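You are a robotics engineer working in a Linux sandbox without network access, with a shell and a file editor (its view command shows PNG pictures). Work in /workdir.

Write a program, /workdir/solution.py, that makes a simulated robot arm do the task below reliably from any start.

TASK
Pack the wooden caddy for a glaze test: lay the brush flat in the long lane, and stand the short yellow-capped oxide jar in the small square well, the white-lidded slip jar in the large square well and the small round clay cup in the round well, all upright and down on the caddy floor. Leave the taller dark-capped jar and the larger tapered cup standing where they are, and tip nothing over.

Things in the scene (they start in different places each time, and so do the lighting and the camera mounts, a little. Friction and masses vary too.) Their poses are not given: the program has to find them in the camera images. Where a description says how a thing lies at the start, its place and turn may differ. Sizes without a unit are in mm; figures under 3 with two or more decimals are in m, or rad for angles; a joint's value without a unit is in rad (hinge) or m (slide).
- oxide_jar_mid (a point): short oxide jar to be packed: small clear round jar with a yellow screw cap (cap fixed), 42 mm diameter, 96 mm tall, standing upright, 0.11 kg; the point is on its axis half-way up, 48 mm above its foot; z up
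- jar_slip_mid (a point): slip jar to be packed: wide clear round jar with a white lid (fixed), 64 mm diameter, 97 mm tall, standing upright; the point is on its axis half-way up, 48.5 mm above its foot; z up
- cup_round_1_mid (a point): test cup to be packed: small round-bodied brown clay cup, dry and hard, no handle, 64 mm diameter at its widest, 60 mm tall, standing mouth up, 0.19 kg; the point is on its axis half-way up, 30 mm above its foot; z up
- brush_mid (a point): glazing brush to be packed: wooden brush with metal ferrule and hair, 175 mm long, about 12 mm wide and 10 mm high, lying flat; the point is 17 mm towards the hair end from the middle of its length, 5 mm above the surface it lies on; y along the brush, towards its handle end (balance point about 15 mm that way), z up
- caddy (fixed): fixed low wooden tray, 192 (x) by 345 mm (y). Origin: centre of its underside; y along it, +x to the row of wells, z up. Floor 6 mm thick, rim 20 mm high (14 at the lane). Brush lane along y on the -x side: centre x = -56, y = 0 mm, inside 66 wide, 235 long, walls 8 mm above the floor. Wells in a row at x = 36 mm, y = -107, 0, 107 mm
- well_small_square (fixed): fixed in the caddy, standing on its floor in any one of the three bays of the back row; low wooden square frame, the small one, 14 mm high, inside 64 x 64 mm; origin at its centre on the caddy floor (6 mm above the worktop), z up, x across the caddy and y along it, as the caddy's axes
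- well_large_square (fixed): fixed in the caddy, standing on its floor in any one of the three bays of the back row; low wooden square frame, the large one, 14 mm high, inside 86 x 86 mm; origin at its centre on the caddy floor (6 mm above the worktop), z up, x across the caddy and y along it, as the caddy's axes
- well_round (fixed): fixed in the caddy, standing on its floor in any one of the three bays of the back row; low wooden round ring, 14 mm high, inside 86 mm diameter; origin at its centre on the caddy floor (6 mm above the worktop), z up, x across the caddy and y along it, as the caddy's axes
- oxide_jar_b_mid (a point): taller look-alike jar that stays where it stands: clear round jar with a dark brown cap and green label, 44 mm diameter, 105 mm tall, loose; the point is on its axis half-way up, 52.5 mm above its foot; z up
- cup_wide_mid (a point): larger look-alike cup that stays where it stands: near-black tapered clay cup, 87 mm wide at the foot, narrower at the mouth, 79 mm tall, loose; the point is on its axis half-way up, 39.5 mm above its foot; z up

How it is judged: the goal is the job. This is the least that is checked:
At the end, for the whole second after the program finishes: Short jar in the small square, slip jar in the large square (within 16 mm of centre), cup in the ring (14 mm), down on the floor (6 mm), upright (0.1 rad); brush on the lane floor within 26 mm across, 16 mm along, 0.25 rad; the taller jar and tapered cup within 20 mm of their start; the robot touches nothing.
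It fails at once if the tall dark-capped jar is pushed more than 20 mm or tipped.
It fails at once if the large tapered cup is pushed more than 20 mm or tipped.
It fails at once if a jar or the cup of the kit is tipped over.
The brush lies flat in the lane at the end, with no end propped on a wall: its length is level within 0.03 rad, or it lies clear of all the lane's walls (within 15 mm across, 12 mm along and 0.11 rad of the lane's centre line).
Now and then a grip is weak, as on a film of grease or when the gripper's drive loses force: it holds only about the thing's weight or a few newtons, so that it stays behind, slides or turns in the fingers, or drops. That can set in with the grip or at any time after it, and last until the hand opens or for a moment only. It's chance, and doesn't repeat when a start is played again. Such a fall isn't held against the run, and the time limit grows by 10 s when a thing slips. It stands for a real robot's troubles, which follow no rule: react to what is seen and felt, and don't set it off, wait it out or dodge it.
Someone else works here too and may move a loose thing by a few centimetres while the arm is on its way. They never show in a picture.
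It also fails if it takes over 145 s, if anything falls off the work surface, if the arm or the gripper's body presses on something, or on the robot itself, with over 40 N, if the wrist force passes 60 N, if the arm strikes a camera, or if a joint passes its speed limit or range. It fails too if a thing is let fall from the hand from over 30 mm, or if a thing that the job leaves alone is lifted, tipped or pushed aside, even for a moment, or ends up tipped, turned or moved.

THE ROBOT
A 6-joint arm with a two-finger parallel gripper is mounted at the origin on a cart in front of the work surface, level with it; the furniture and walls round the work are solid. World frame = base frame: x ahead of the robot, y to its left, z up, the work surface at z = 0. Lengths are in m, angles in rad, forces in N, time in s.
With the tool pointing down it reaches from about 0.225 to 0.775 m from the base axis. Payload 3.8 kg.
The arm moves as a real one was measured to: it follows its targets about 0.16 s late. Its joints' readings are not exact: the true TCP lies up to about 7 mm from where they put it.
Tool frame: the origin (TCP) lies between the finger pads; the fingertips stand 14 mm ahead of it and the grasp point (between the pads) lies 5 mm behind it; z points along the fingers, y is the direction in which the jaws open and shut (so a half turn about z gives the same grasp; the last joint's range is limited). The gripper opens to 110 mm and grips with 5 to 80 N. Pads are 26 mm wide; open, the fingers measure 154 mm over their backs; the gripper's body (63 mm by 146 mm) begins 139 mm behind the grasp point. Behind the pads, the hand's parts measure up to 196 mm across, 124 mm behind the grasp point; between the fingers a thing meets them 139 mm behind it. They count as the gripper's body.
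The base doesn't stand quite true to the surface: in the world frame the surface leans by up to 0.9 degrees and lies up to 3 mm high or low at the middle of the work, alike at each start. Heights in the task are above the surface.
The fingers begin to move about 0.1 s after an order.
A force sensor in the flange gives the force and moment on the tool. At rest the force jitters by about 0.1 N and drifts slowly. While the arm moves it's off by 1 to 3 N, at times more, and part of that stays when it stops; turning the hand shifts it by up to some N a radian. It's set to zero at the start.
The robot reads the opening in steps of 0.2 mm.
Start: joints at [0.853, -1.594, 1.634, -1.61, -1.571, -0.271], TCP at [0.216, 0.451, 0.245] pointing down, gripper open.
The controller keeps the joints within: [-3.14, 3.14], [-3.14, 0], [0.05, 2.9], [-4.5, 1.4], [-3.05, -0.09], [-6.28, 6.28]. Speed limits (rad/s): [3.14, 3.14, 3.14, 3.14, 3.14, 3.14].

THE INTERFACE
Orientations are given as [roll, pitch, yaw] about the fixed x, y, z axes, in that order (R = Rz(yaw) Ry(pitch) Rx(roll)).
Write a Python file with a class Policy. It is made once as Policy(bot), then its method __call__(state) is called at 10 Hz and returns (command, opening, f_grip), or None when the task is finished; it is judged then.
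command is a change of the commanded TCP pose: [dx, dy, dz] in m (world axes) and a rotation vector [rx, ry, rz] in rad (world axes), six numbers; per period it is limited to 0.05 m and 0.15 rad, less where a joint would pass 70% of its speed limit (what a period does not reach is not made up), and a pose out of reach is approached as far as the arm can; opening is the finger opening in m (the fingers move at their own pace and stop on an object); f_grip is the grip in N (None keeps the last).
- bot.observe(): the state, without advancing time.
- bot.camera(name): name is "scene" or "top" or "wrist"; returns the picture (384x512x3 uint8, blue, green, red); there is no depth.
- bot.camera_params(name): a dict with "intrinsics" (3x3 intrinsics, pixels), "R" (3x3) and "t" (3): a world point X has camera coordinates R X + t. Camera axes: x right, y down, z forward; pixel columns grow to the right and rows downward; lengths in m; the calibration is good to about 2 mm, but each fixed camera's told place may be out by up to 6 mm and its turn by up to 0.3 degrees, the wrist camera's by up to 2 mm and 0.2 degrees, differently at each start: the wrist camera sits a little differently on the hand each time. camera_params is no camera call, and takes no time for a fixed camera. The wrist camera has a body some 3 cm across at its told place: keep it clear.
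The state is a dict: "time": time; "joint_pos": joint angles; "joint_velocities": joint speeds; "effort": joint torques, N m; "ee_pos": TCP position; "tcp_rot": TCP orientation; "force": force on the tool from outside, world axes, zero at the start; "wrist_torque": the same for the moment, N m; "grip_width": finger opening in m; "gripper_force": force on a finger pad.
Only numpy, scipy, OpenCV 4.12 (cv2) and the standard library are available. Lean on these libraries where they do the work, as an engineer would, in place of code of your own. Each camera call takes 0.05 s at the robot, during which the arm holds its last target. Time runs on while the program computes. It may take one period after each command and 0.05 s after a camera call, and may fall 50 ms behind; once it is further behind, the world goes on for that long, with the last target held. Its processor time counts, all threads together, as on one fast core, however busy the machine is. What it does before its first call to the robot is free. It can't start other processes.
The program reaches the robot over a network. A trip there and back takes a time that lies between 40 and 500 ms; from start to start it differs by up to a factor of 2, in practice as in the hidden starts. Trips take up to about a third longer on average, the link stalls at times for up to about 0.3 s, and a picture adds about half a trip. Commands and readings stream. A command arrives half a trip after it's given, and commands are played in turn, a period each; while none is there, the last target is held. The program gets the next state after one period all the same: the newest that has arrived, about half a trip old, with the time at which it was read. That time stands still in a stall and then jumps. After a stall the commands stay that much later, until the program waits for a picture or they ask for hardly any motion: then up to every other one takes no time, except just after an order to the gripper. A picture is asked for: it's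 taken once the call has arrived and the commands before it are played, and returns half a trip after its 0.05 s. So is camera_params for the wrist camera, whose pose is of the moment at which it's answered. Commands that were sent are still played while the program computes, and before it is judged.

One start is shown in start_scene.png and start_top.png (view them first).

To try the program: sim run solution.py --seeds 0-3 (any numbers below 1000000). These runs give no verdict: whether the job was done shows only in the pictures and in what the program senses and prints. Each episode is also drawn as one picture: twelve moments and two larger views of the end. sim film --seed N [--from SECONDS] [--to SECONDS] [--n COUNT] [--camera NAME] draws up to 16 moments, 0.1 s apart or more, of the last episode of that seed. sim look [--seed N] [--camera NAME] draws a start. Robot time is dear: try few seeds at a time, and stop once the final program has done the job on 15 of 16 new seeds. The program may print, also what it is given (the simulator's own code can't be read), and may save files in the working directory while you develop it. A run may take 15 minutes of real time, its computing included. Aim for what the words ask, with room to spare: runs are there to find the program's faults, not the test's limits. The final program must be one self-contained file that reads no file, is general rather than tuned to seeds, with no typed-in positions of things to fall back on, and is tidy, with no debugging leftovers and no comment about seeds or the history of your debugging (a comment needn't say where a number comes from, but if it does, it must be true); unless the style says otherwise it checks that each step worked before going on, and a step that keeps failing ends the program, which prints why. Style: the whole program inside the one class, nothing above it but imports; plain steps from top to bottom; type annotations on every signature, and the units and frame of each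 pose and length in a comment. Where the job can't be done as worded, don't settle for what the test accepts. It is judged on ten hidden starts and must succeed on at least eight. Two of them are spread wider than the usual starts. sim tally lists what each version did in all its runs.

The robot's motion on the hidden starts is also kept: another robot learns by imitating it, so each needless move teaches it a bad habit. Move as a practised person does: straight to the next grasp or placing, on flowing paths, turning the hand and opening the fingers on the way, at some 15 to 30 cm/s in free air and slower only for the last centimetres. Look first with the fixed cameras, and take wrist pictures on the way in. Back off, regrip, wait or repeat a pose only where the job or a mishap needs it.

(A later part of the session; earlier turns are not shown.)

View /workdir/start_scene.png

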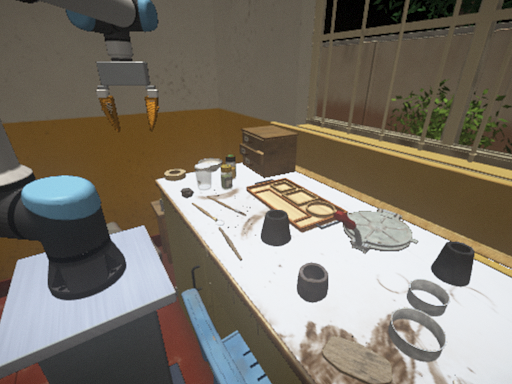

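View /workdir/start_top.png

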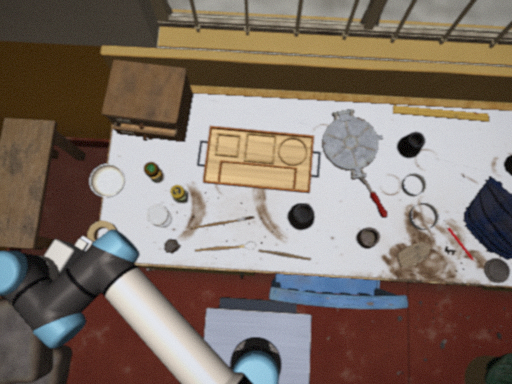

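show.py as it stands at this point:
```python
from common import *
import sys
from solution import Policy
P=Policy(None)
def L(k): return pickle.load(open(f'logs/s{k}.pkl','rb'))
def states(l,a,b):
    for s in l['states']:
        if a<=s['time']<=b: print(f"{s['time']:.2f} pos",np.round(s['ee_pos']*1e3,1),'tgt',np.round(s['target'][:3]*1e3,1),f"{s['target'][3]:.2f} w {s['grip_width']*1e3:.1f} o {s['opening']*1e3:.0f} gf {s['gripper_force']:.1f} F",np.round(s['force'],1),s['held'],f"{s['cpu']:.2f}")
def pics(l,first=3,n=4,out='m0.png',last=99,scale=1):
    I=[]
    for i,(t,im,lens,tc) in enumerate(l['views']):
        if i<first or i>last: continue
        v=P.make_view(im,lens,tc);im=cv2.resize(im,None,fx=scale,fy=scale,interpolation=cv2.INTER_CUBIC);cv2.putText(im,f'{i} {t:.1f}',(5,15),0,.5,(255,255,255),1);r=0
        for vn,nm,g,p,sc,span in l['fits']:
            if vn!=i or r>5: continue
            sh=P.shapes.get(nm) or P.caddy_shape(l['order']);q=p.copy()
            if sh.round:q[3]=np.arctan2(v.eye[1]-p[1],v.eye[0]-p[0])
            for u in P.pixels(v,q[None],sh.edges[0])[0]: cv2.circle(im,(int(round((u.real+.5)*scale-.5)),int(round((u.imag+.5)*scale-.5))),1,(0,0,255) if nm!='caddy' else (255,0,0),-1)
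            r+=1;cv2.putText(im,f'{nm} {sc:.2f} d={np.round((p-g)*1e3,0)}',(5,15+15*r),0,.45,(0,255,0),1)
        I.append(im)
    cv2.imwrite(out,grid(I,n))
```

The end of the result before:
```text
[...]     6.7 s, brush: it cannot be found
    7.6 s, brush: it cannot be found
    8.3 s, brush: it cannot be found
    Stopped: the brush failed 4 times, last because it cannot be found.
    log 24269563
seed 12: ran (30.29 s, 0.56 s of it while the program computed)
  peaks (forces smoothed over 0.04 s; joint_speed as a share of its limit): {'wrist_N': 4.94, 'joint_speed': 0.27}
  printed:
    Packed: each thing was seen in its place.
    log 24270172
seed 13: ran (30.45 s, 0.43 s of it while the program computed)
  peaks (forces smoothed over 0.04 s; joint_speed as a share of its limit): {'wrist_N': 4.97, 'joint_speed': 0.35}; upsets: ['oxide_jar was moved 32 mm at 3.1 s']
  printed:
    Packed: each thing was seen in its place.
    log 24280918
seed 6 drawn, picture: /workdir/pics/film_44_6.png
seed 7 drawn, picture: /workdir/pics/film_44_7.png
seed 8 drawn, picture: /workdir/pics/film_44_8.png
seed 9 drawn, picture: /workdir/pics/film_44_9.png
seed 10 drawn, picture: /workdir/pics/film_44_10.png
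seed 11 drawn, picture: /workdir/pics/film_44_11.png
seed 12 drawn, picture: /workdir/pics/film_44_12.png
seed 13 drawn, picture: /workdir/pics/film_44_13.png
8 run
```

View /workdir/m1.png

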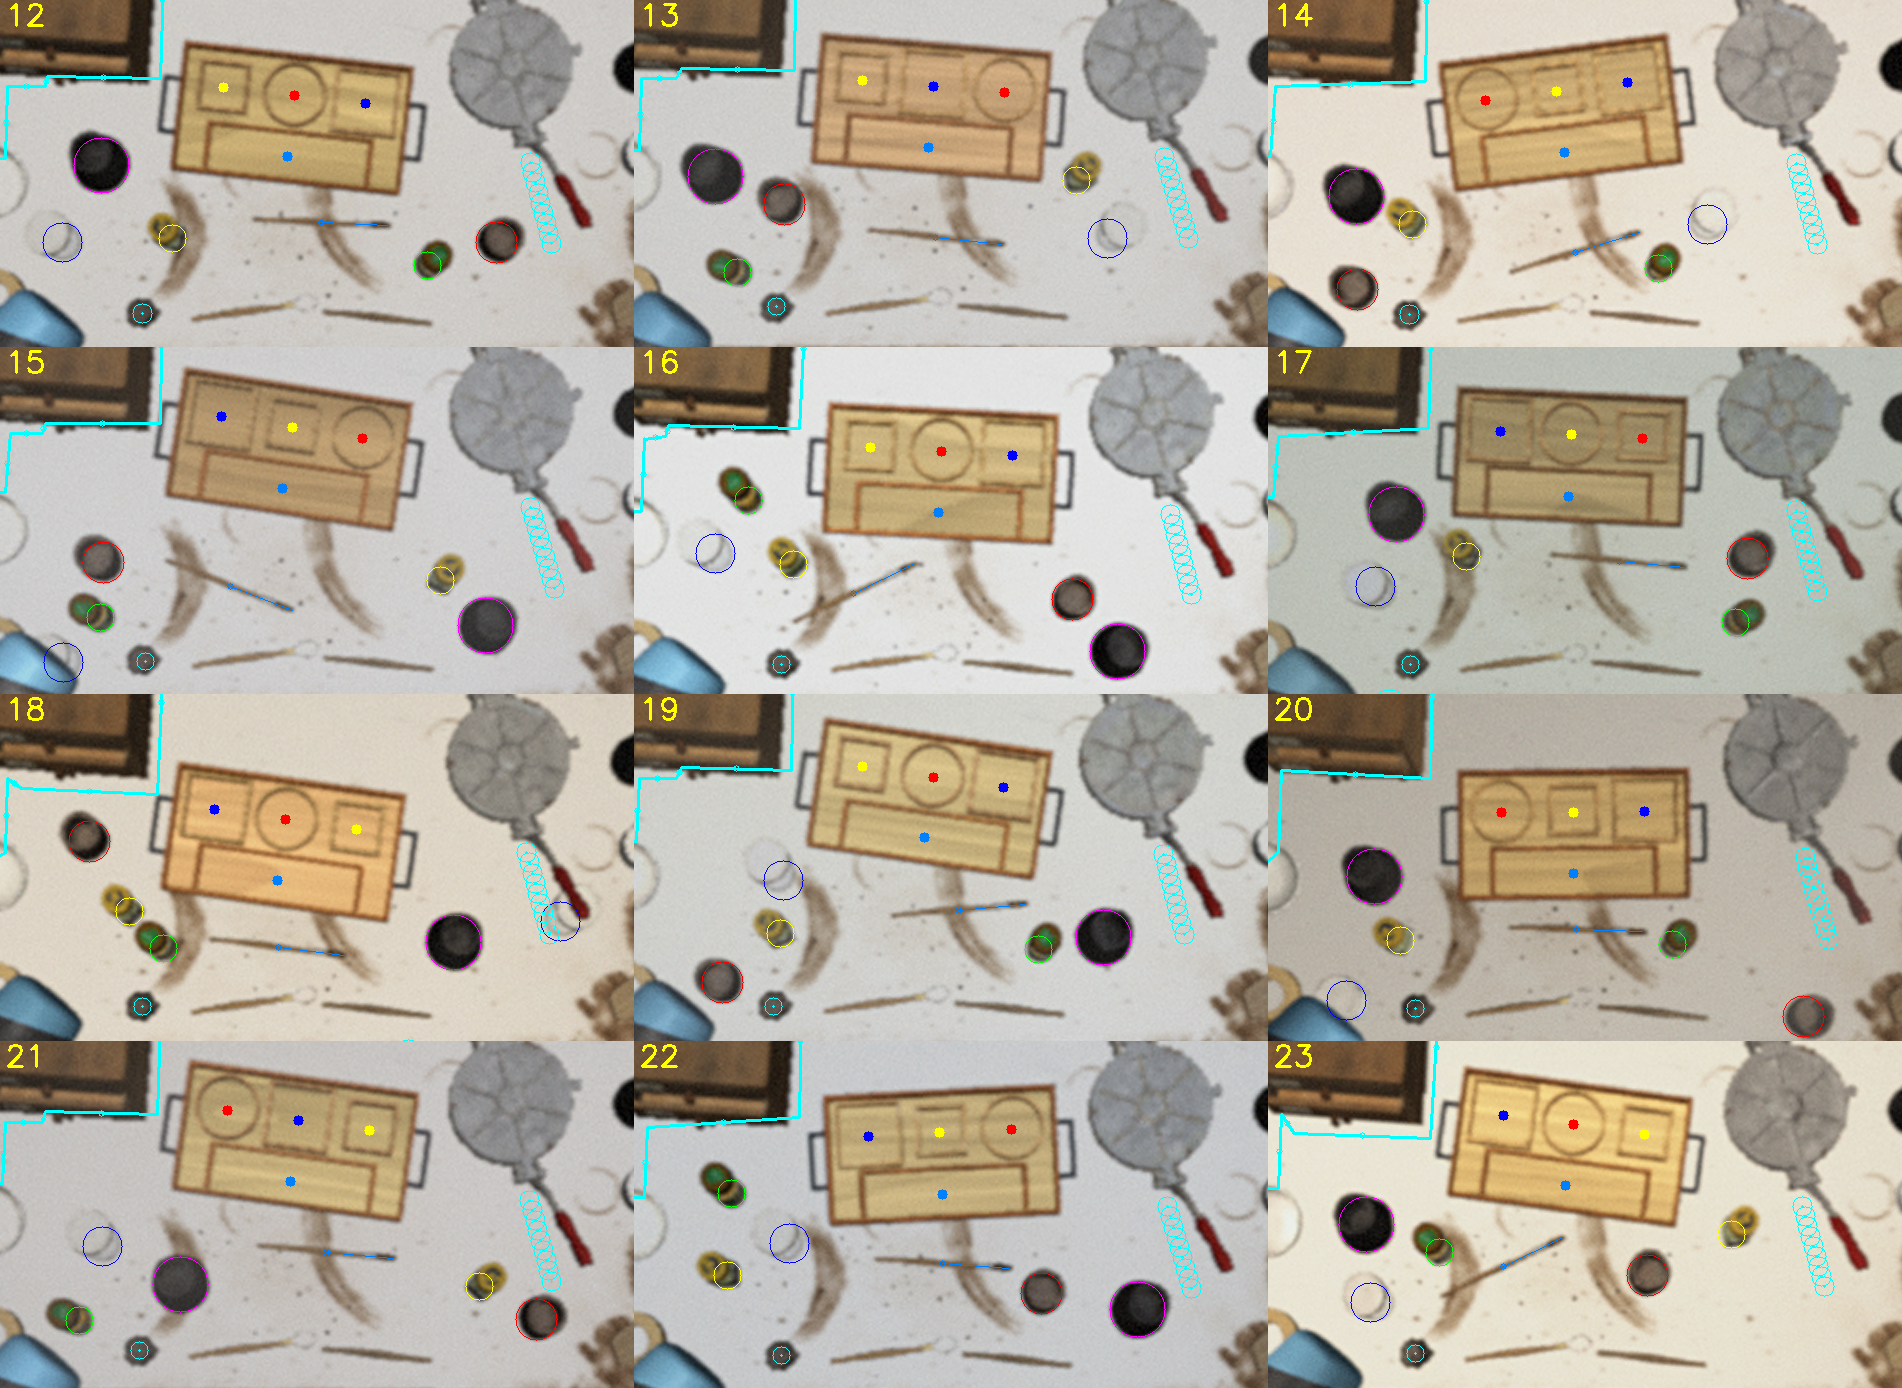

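```bash
cd /workdir; python3 -c "
from show import *
l=L(8);states(l,10.6,12.3);print();l=L(9);states(l,4.4,5.3);print();l=L(10);states(l,29.6,31.2);print();l=L(11);states(l,4.4,5.8)
pics(L(8),6,4,'m0.png',9);pics(L(11),3,4,'m1.png',6);pics(L(10),3,4,'m2.png',6)
cv2.imwrite('m0.png',np.vstack([cv2.imread(f'm{i}.png') for i in range(3)]))"; sim film --seed 8 --from 11 --to 12.6 --n 16 --camera wrist
```

View /workdir/m0.png

```text
10.63 pos [ 448.7 -166.2   77.2] tgt [ 448.8 -166.2   70.4] -1.33 w 74.1 o 62 gf 0.0 F [ 5.8 -0.7  0.4] None 0.00
10.73 pos [ 448.7 -166.2   73.8] tgt [ 448.8 -166.2   70.4] -1.33 w 74.1 o 50 gf 0.0 F [ 5.7 -1.2  0.1] None 0.00
10.82 pos [ 448.7 -166.2   71.8] tgt [ 448.8 -166.2   70.4] -1.33 w 74.1 o 38 gf 0.0 F [ 5.7 -0.9 -0.3] None 0.00
10.94 pos [ 448.7 -166.2   70.7] tgt [ 448.8 -166.2   70.4] -1.33 w 63.0 o 26 gf 0.0 F [ 5.5 -1.4 -0.1] None 0.00
11.02 pos [ 448.7 -166.2   70.5] tgt [ 448.8 -166.2   70.4] -1.33 w 52.9 o 0 gf 0.0 F [ 5.9 -0.8  0.2] None 0.00
11.02 pos [ 448.7 -166.2   70.5] tgt [ 448.8 -166.2   70.4] -1.33 w 52.9 o 0 gf 0.0 F [ 5.9 -0.8  0.2] None 0.00
11.24 pos [ 448.8 -166.3   70.4] tgt [ 448.8 -166.2   74. ] -1.33 w 43.3 o 0 gf 20.0 F [ 5.4 -1.   0.9] oxide jar 0.01
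11.34 pos [ 448.8 -166.3   70.4] tgt [ 448.8 -166.1   84.1] -1.33 w 40.2 o 0 gf 7.9 F [ 6.  -1.2  0.1] oxide jar 0.00
11.44 pos [ 448.8 -166.3   70.4] tgt [ 450.1 -164.5  100.1] -1.33 w 40.4 o 0 gf 7.3 F [ 5.7 -1.2  0.1] oxide jar 0.00
11.53 pos [ 448.8 -166.3   70.4] tgt [ 455.8 -157.4  111.3] -1.33 w 40.4 o 0 gf 7.3 F [ 6.1 -1.  -0.2] oxide jar 0.00
11.63 pos [ 448.6 -166.2   71.7] tgt [ 467.3 -143.1  116.7] -1.33 w 40.2 o 0 gf 7.3 F [ 6.2 -1.  -1.9] oxide jar 0.00
11.74 pos [ 448.6 -166.1   77.4] tgt [ 483.3 -123.   119.3] -1.33 w 40.2 o 0 gf 7.3 F [ 5.5 -1.3 -1.5] oxide jar 0.00
11.84 pos [ 449.4 -165.4   88.2] tgt [ 500.5 -101.4  120.4] -1.33 w 39.5 o 0 gf 7.3 F [ 4.8 -1.4 -0.8] oxide jar 0.00
11.94 pos [ 452.5 -162.   100.6] tgt [517.8 -79.9 120.8] -1.33 w 39.0 o 0 gf 7.3 F [ 5.3 -2.  -1.5] oxide jar 0.00
12.04 pos [ 459.7 -153.3  110. ] tgt [535.  -58.3 120.9] -1.33 w 37.6 o 0 gf 7.2 F [ 5.1 -2.4 -1.3] oxide jar 0.00
12.13 pos [ 470.6 -140.1  115.5] tgt [535.  -58.3 120.9] -1.33 w 15.1 o 74 gf 3.6 F [ 3.6 -1.6  5.8] None 0.00
12.24 pos [ 487.  -119.9  118.9] tgt [535.  -58.3 120.9] -1.33 w 1.7 o 74 gf 2.2 F [ 4.8 -2.5  1. ] None 0.00

4.40 pos [469.6  50.   22.7] tgt [469.7  50.   20.2] -1.83 w 39.9 o 16 gf 0.0 F [-0.5  1.1 -0.3] None 0.00
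4.50 pos [469.6  50.   21. ] tgt [469.7  50.   20.2] -1.83 w 34.3 o 4 gf 0.0 F [-0.5  0.8 -0.2] None 0.00
4.60 pos [469.6  50.   20.4] tgt [469.7  50.   20.2] -1.83 w 23.1 o 0 gf 0.0 F [-0.2  0.7  0. ] None 0.00
4.70 pos [469.7  50.   20.3] tgt [469.7  50.   20.2] -1.83 w 11.2 o 0 gf 0.2 F [-0.3  0.5  0.1] None 0.00
4.80 pos [469.7  50.   20.2] tgt [469.7  50.   23.9] -1.83 w 7.0 o 0 gf 20.0 F [-0.3  0.4  1. ] brush 0.01
4.90 pos [469.7  50.   20.3] tgt [469.7  50.   34.3] -1.83 w 7.0 o 0 gf 20.0 F [-0.3  0.5  0.8] brush 0.00
5.00 pos [469.6  50.   21.1] tgt [470.8  49.9  51.2] -1.83 w 8.4 o 0 gf 2.5 F [ 0.1  0.4 -0.9] brush 0.00
5.09 pos [469.5  50.   25. ] tgt [477.3  49.9  63.6] -1.81 w 4.7 o 0 gf 1.8 F [0.  0.6 0.7] brush 0.00
5.20 pos [469.9  50.   35.4] tgt [477.3  49.9  63.6] -1.81 w 0.5 o 40 gf 0.0 F [-0.8  0.6 -0.6] None 0.00
5.29 pos [471.9  49.9  47.2] tgt [477.3  49.9  63.6] -1.81 w 0.5 o 40 gf 0.0 F [ 0.5  0.1 -1.1] None 0.00

29.68 pos [590.7 396.7  74.2] tgt [590.8 396.8  70.4] -2.47 w 74.1 o 50 gf 0.0 F [ 0.2  0.8 -0.4] None 0.00
29.77 pos [590.7 396.7  72. ] tgt [590.8 396.8  70.4] -2.47 w 74.1 o 38 gf 0.0 F [-0.   0.6 -0.1] None 0.00
29.87 pos [590.7 396.7  70.9] tgt [590.8 396.8  70.4] -2.47 w 65.8 o 26 gf 0.0 F [ 0.5  1.1 -0. ] None 0.00
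29.98 pos [590.7 396.7  70.5] tgt [590.8 396.8  70.4] -2.47 w 53.5 o 0 gf 0.0 F [0.1 1.  0.2] None 0.00
30.07 pos [590.8 396.7  70.4] tgt [590.8 396.8  70.4] -2.47 w 41.6 o 0 gf 1.3 F [-1.8  2.5  0.1] None 0.00
30.17 pos [590.8 396.8  70.5] tgt [590.8 396.7  74. ] -2.47 w 39.8 o 0 gf 20.0 F [0.1 0.9 0.5] oxide jar 0.01
30.27 pos [590.8 396.7  70.4] tgt [590.8 396.6  83.6] -2.47 w 39.9 o 0 gf 10.8 F [0.2 0.8 0.6] oxide jar 0.00
30.38 pos [590.7 396.7  70.5] tgt [591.3 394.4  99. ] -2.47 w 40.7 o 0 gf 3.1 F [ 0.4  1.  -0.3] oxide jar 0.00
30.48 pos [590.6 396.7  72.1] tgt [593.5 385.5 110. ] -2.47 w 40.7 o 0 gf 3.0 F [ 0.2  1.4 -0.8] oxide jar 0.00
30.57 pos [590.7 396.5  77.7] tgt [597.8 367.6 115.6] -2.47 w 40.7 o 0 gf 3.0 F [ 0.8  0.8 -1.7] oxide jar 0.00
30.68 pos [591.  395.4  88.5] tgt [603.8 342.9 118.5] -2.47 w 40.2 o 0 gf 3.0 F [ 0.5  2.5 -0.3] oxide jar 0.00
30.77 pos [592.4 390.6 100.6] tgt [610.2 316.6 119.8] -2.47 w 40.1 o 0 gf 3.0 F [0.1 2.4 0.9] oxide jar 0.00
30.88 pos [595.3 378.9 109.6] tgt [616.5 290.2 120.5] -2.47 w 39.0 o 0 gf 3.0 F [0.3 1.9 0.4] oxide jar 0.00
30.97 pos [599.7 361.9 115. ] tgt [616.5 290.2 120.5] -2.47 w 16.4 o 74 gf 4.0 F [0.4 2.8 4. ] None 0.00
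31.07 pos [605.9 336.3 118.2] tgt [616.5 290.2 120.5] -2.47 w 1.7 o 74 gf 0.0 F [-0.7  2.7 -1. ] None 0.00
31.18 pos [612.  311.4 119.7] tgt [616.5 290.2 123.6] -2.47 w 0.5 o 74 gf 0.0 F [ 2.   0.6 -1.7] None 0.00

4.43 pos [445.7  29.7  28.4] tgt [445.8  29.7  20.2] -1.84 w 39.9 o 16 gf 0.0 F [ 1.2  0.4 -0.2] None 0.00
4.54 pos [445.7  29.7  24.2] tgt [445.8  29.7  20.2] -1.84 w 39.9 o 4 gf 0.0 F [0.8 0.5 0.3] None 0.00
4.64 pos [445.7  29.7  21.8] tgt [445.8  29.7  20.2] -1.84 w 39.9 o 0 gf 0.0 F [ 0.5 -0.2  0.7] None 0.00
4.74 pos [445.7  29.7  20.7] tgt [445.8  29.7  20.2] -1.84 w 31.1 o 0 gf 0.0 F [0.8 0.1 0.1] None 0.00
4.84 pos [445.8  29.7  20.3] tgt [445.8  29.7  20.2] -1.84 w 19.6 o 0 gf 0.0 F [ 1.  -0.2  0.5] None 0.00
4.94 pos [445.8  29.7  20.2] tgt [445.8  29.7  20.2] -1.84 w 7.7 o 0 gf 9.7 F [ 0.9 -0.   0.6] None 0.00
5.04 pos [445.8  29.7  20.2] tgt [445.8  29.7  23.8] -1.84 w 7.0 o 0 gf 20.0 F [ 0.7 -0.2  1.5] brush 0.01
5.14 pos [445.8  29.7  20.2] tgt [445.8  29.7  34.1] -1.84 w 7.3 o 0 gf 5.9 F [ 0.9 -0.1  0.7] brush 0.00
5.24 pos [445.8  29.6  20.2] tgt [446.7  29.9  50.9] -1.84 w 9.8 o 0 gf 0.4 F [ 1.  -0.2  0.4] brush 0.00
5.34 pos [445.7  29.7  20.3] tgt [452.3  31.4  63.7] -1.83 w 9.8 o 0 gf 0.3 F [ 1.  -0.1  0.1] brush 0.00
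5.44 pos [445.7  29.7  22. ] tgt [466.6  35.3  69.1] -1.82 w 9.5 o 0 gf 0.3 F [ 0.4  0.  -0.3] brush 0.00
5.53 pos [445.6  29.7  27.3] tgt [488.4  41.2  70.6] -1.80 w 3.5 o 0 gf 0.0 F [ 0.7  0.5 -0.2] brush 0.00
5.63 pos [446.2  29.8  38.5] tgt [488.4  41.2  70.6] -1.80 w 0.5 o 40 gf 0.0 F [-0.1  0.4 -1. ] None 0.00
5.74 pos [449.7  30.6  52.9] tgt [488.4  41.2  70.6] -1.80 w 0.5 o 40 gf 0.0 F [-0.9 -2.3  0.6] None 0.00
picture: /workdir/pics/part_0_8.png
```

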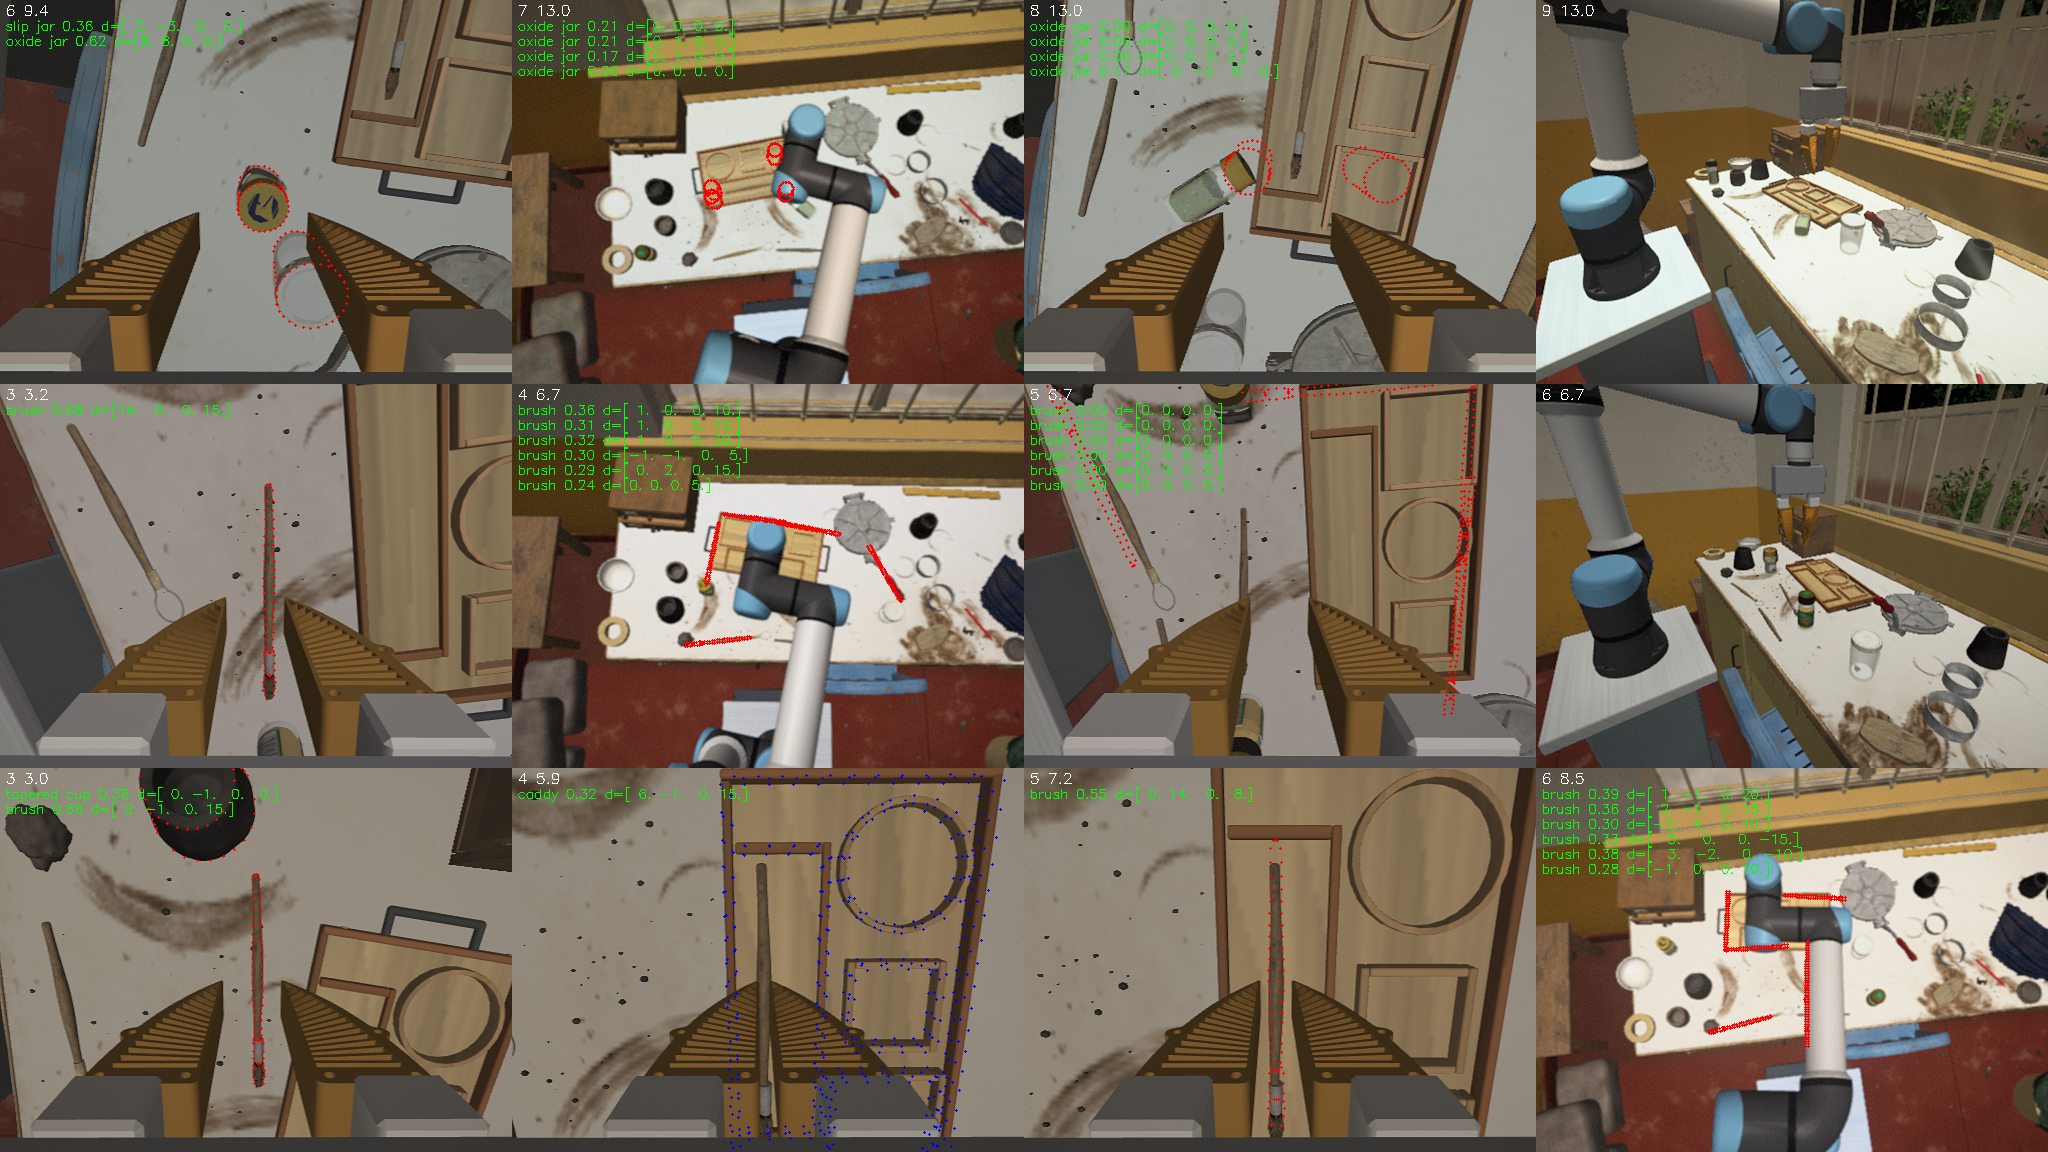

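```bash
cd /workdir; export OMP_NUM_THREADS=1 OPENBLAS_NUM_THREADS=1; cat > t8.py <<'E'
from show import *
import glob
from types import SimpleNamespace as NS
for k in (2,3,4,5,6,7,8,9,10,12,13):
    l=L(k)
    for vn,nm,g,p,sc,span in l['fits']:
        if nm=='brush' and span[0]==.016:
            v=P.make_view(*l['views'][vn][1:]);sh=P.shapes['brush']
            s2=NS(**{**vars(sh),'patches':sh.patches[1:3]})
            q,s=P.fit(v,s2,g,span,(.003,.003,0,.03))
            print(k,np.round((p-g)*1e3),round(sc,2),np.round((q-g)*1e3),round(s,2),np.array([P.sample(v,c,P.pixels(v,q[None],pt)).mean() for c,pt in sh.patches]).round(2))
    print('   ',[(nm[:3],round(sc,2),*np.round((p-g)[:3]*1e3).astype(int).tolist()) for vn,nm,g,p,sc,span in l['fits'] if vn>2 and span[0] in(.004,.003)])
    print('   ',[(nm[:3],round(sc,2),*np.round((p-g)[:2]*1e3).astype(int).tolist()) for vn,nm,g,p,sc,span in l['fits'] if vn>2 and span[0] in(.06,)])
E
python3 t8.py
```

```text
2 [0. 1. 0. 0.] 0.41 [0. 1. 0. 0.] 0.71 [1.   1.   1.   1.   0.37]
    []
    [('bru', 0.64, -1, -2), ('cup', 0.38, -4, -3), ('sli', 0.56, 2, 2), ('oxi', 0.42, 15, -14)]
3 [-1.  2.  0.  0.] 0.36 [-1.  2.  0.  8.] 0.63 [0.98 1.   1.   1.   0.4 ]
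    []
    [('bru', 0.71, 4, 7), ('oxi', 0.31, -11, 28), ('sli', 0.49, -2, 0), ('cup', 0.39, 6, 11), ('cup', 0.38, 19, 14)]
4 [ 0.  2.  0. 15.] 0.3 [ 0.  0.  0. 15.] 0.63 [1.  1.  1.  0.7 0.4]
    []
    [('bru', 0.68, 8, 2), ('oxi', 0.4, 11, -5), ('sli', 0.55, 0, 5), ('sli', 0.48, -1, 1), ('cup', 0.35, -1, -1)]
5 [1. 8. 0. 7.] 0.29 [0. 2. 0. 0.] 0.65 [1.   1.   1.   0.62 0.4 ]
    []
    [('bru', 0.56, 4, 1), ('cup', 0.38, 2, 8), ('sli', 0.49, 9, 4), ('oxi', 0.39, 7, 2)]
6 [0. 2. 0. 8.] 0.62 [0. 2. 0. 8.] 0.62 [0.73 1.   1.   1.   0.41]
    [('sli', 0.5, 1, 0, 0), ('sli', 0.48, 1, -1, 18), ('oxi', 0.64, 0, -1, 0), ('oxi', 0.52, 0, -2, 23), ('cup', 0.62, 1, 1, 0), ('cup', 0.42, -1, -3, 15)]
    [('bru', 0.67, 5, 2), ('sli', 0.48, -4, -6), ('oxi', 0.63, -3, 6), ('cup', 0.57, 0, 1)]
7 [0. 5. 0. 8.] 0.54 [0. 5. 0. 8.] 0.54 [1.  1.  1.  1.  0.4]
    [('cup', 0.56, 0, 0, 0), ('cup', 0.45, 0, -1, 23), ('oxi', 0.64, -1, -1, 0), ('oxi', 0.55, -1, -2, 23), ('sli', 0.57, -1, -1, 0), ('sli', 0.48, 0, -5, 14)]
    [('bru', 0.65, 5, 0), ('cup', 0.58, -1, 2), ('oxi', 0.7, -1, 1), ('sli', 0.39, -2, 1)]
8 [  0. -11.   0.   8.] 0.47 [-1.  2.  0.  8.] 0.6 [0.97 1.   1.   1.   0.46]
    []
    [('bru', 0.68, 4, 3), ('oxi', 0.62, 8, 8)]
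9 [ 1. -2.  0.  8.] 0.67 [ 1. -2.  0.  8.] 0.67 [1.   1.   1.   0.84 0.4 ]
    [('sli', 0.57, 1, 1, 0), ('sli', 0.46, 2, -1, 15), ('oxi', 0.58, 1, -1, 0), ('oxi', 0.56, 1, -2, 23), ('cup', 0.62, 0, 1, 0), ('cup', 0.41, 2, -2, 22)]
    [('bru', 0.65, -2, -2), ('bru', 0.63, 0, 2), ('sli', 0.44, 2, -2), ('oxi', 0.53, -25, -10), ('cup', 0.62, -1, 0)]
10 [ 0. 14.  0.  8.] 0.55 [-2. -4.  0.  8.] 0.52 [1.   1.   1.   0.57 0.4 ]
10 [ 0. 13.  0. 15.] 0.57 [-1.  2.  0.  8.] 0.73 [1.   1.   1.   0.67 0.37]
10 [-2. -6.  0.  8.] 0.51 [-2. -4.  0.  8.] 0.53 [1.  1.  1.  0.6 0.4]
    [('sli', 0.61, -1, 2, 0), ('sli', 0.49, -1, -2, 7), ('oxi', 0.5, 0, 2, 0), ('oxi', 0.54, -1, 1, 22), ('cup', 0.57, 1, 1, 0), ('cup', 0.59, -1, 1, 22)]
    [('bru', 0.66, 2, -1), ('bru', 0.61, 0, 1), ('bru', 0.62, 0, 5), ('sli', 0.52, -1, 1), ('oxi', 0.7, -8, 7), ('oxi', 0.63, 1, 2), ('cup', 0.61, -5, 1)]
12 [-1.  0.  0.  7.] 0.63 [-1.  0.  0.  7.] 0.63 [1.   1.   1.   0.67 0.4 ]
    [('oxi', 0.64, 0, 1, 0), ('oxi', 0.51, 0, 0, 23), ('sli', 0.49, -1, 0, 0), ('sli', 0.41, -1, -2, 17), ('cup', 0.58, 0, 1, 0), ('cup', 0.36, 2, 0, 10)]
    [('bru', 0.69, 5, -3), ('oxi', 0.6, -3, 1), ('sli', 0.47, -5, -2), ('cup', 0.61, 1, -5)]
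13 [1. 2. 0. 8.] 0.66 [1. 2. 0. 8.] 0.66 [0.99 1.   1.   1.   0.37]
    [('cup', 0.25, -1, 4, 0), ('cup', 0.57, 1, 0, 2), ('oxi', 0.56, 1, 0, 0), ('oxi', 0.59, 0, -1, 23), ('sli', 0.55, 1, 0, 0), ('sli', 0.46, -1, -1, 17)]
    [('bru', 0.65, -5, -5), ('cup', 0.6, -3, 2), ('oxi', 0.75, -18, -30), ('sli', 0.49, -6, -4)]
```

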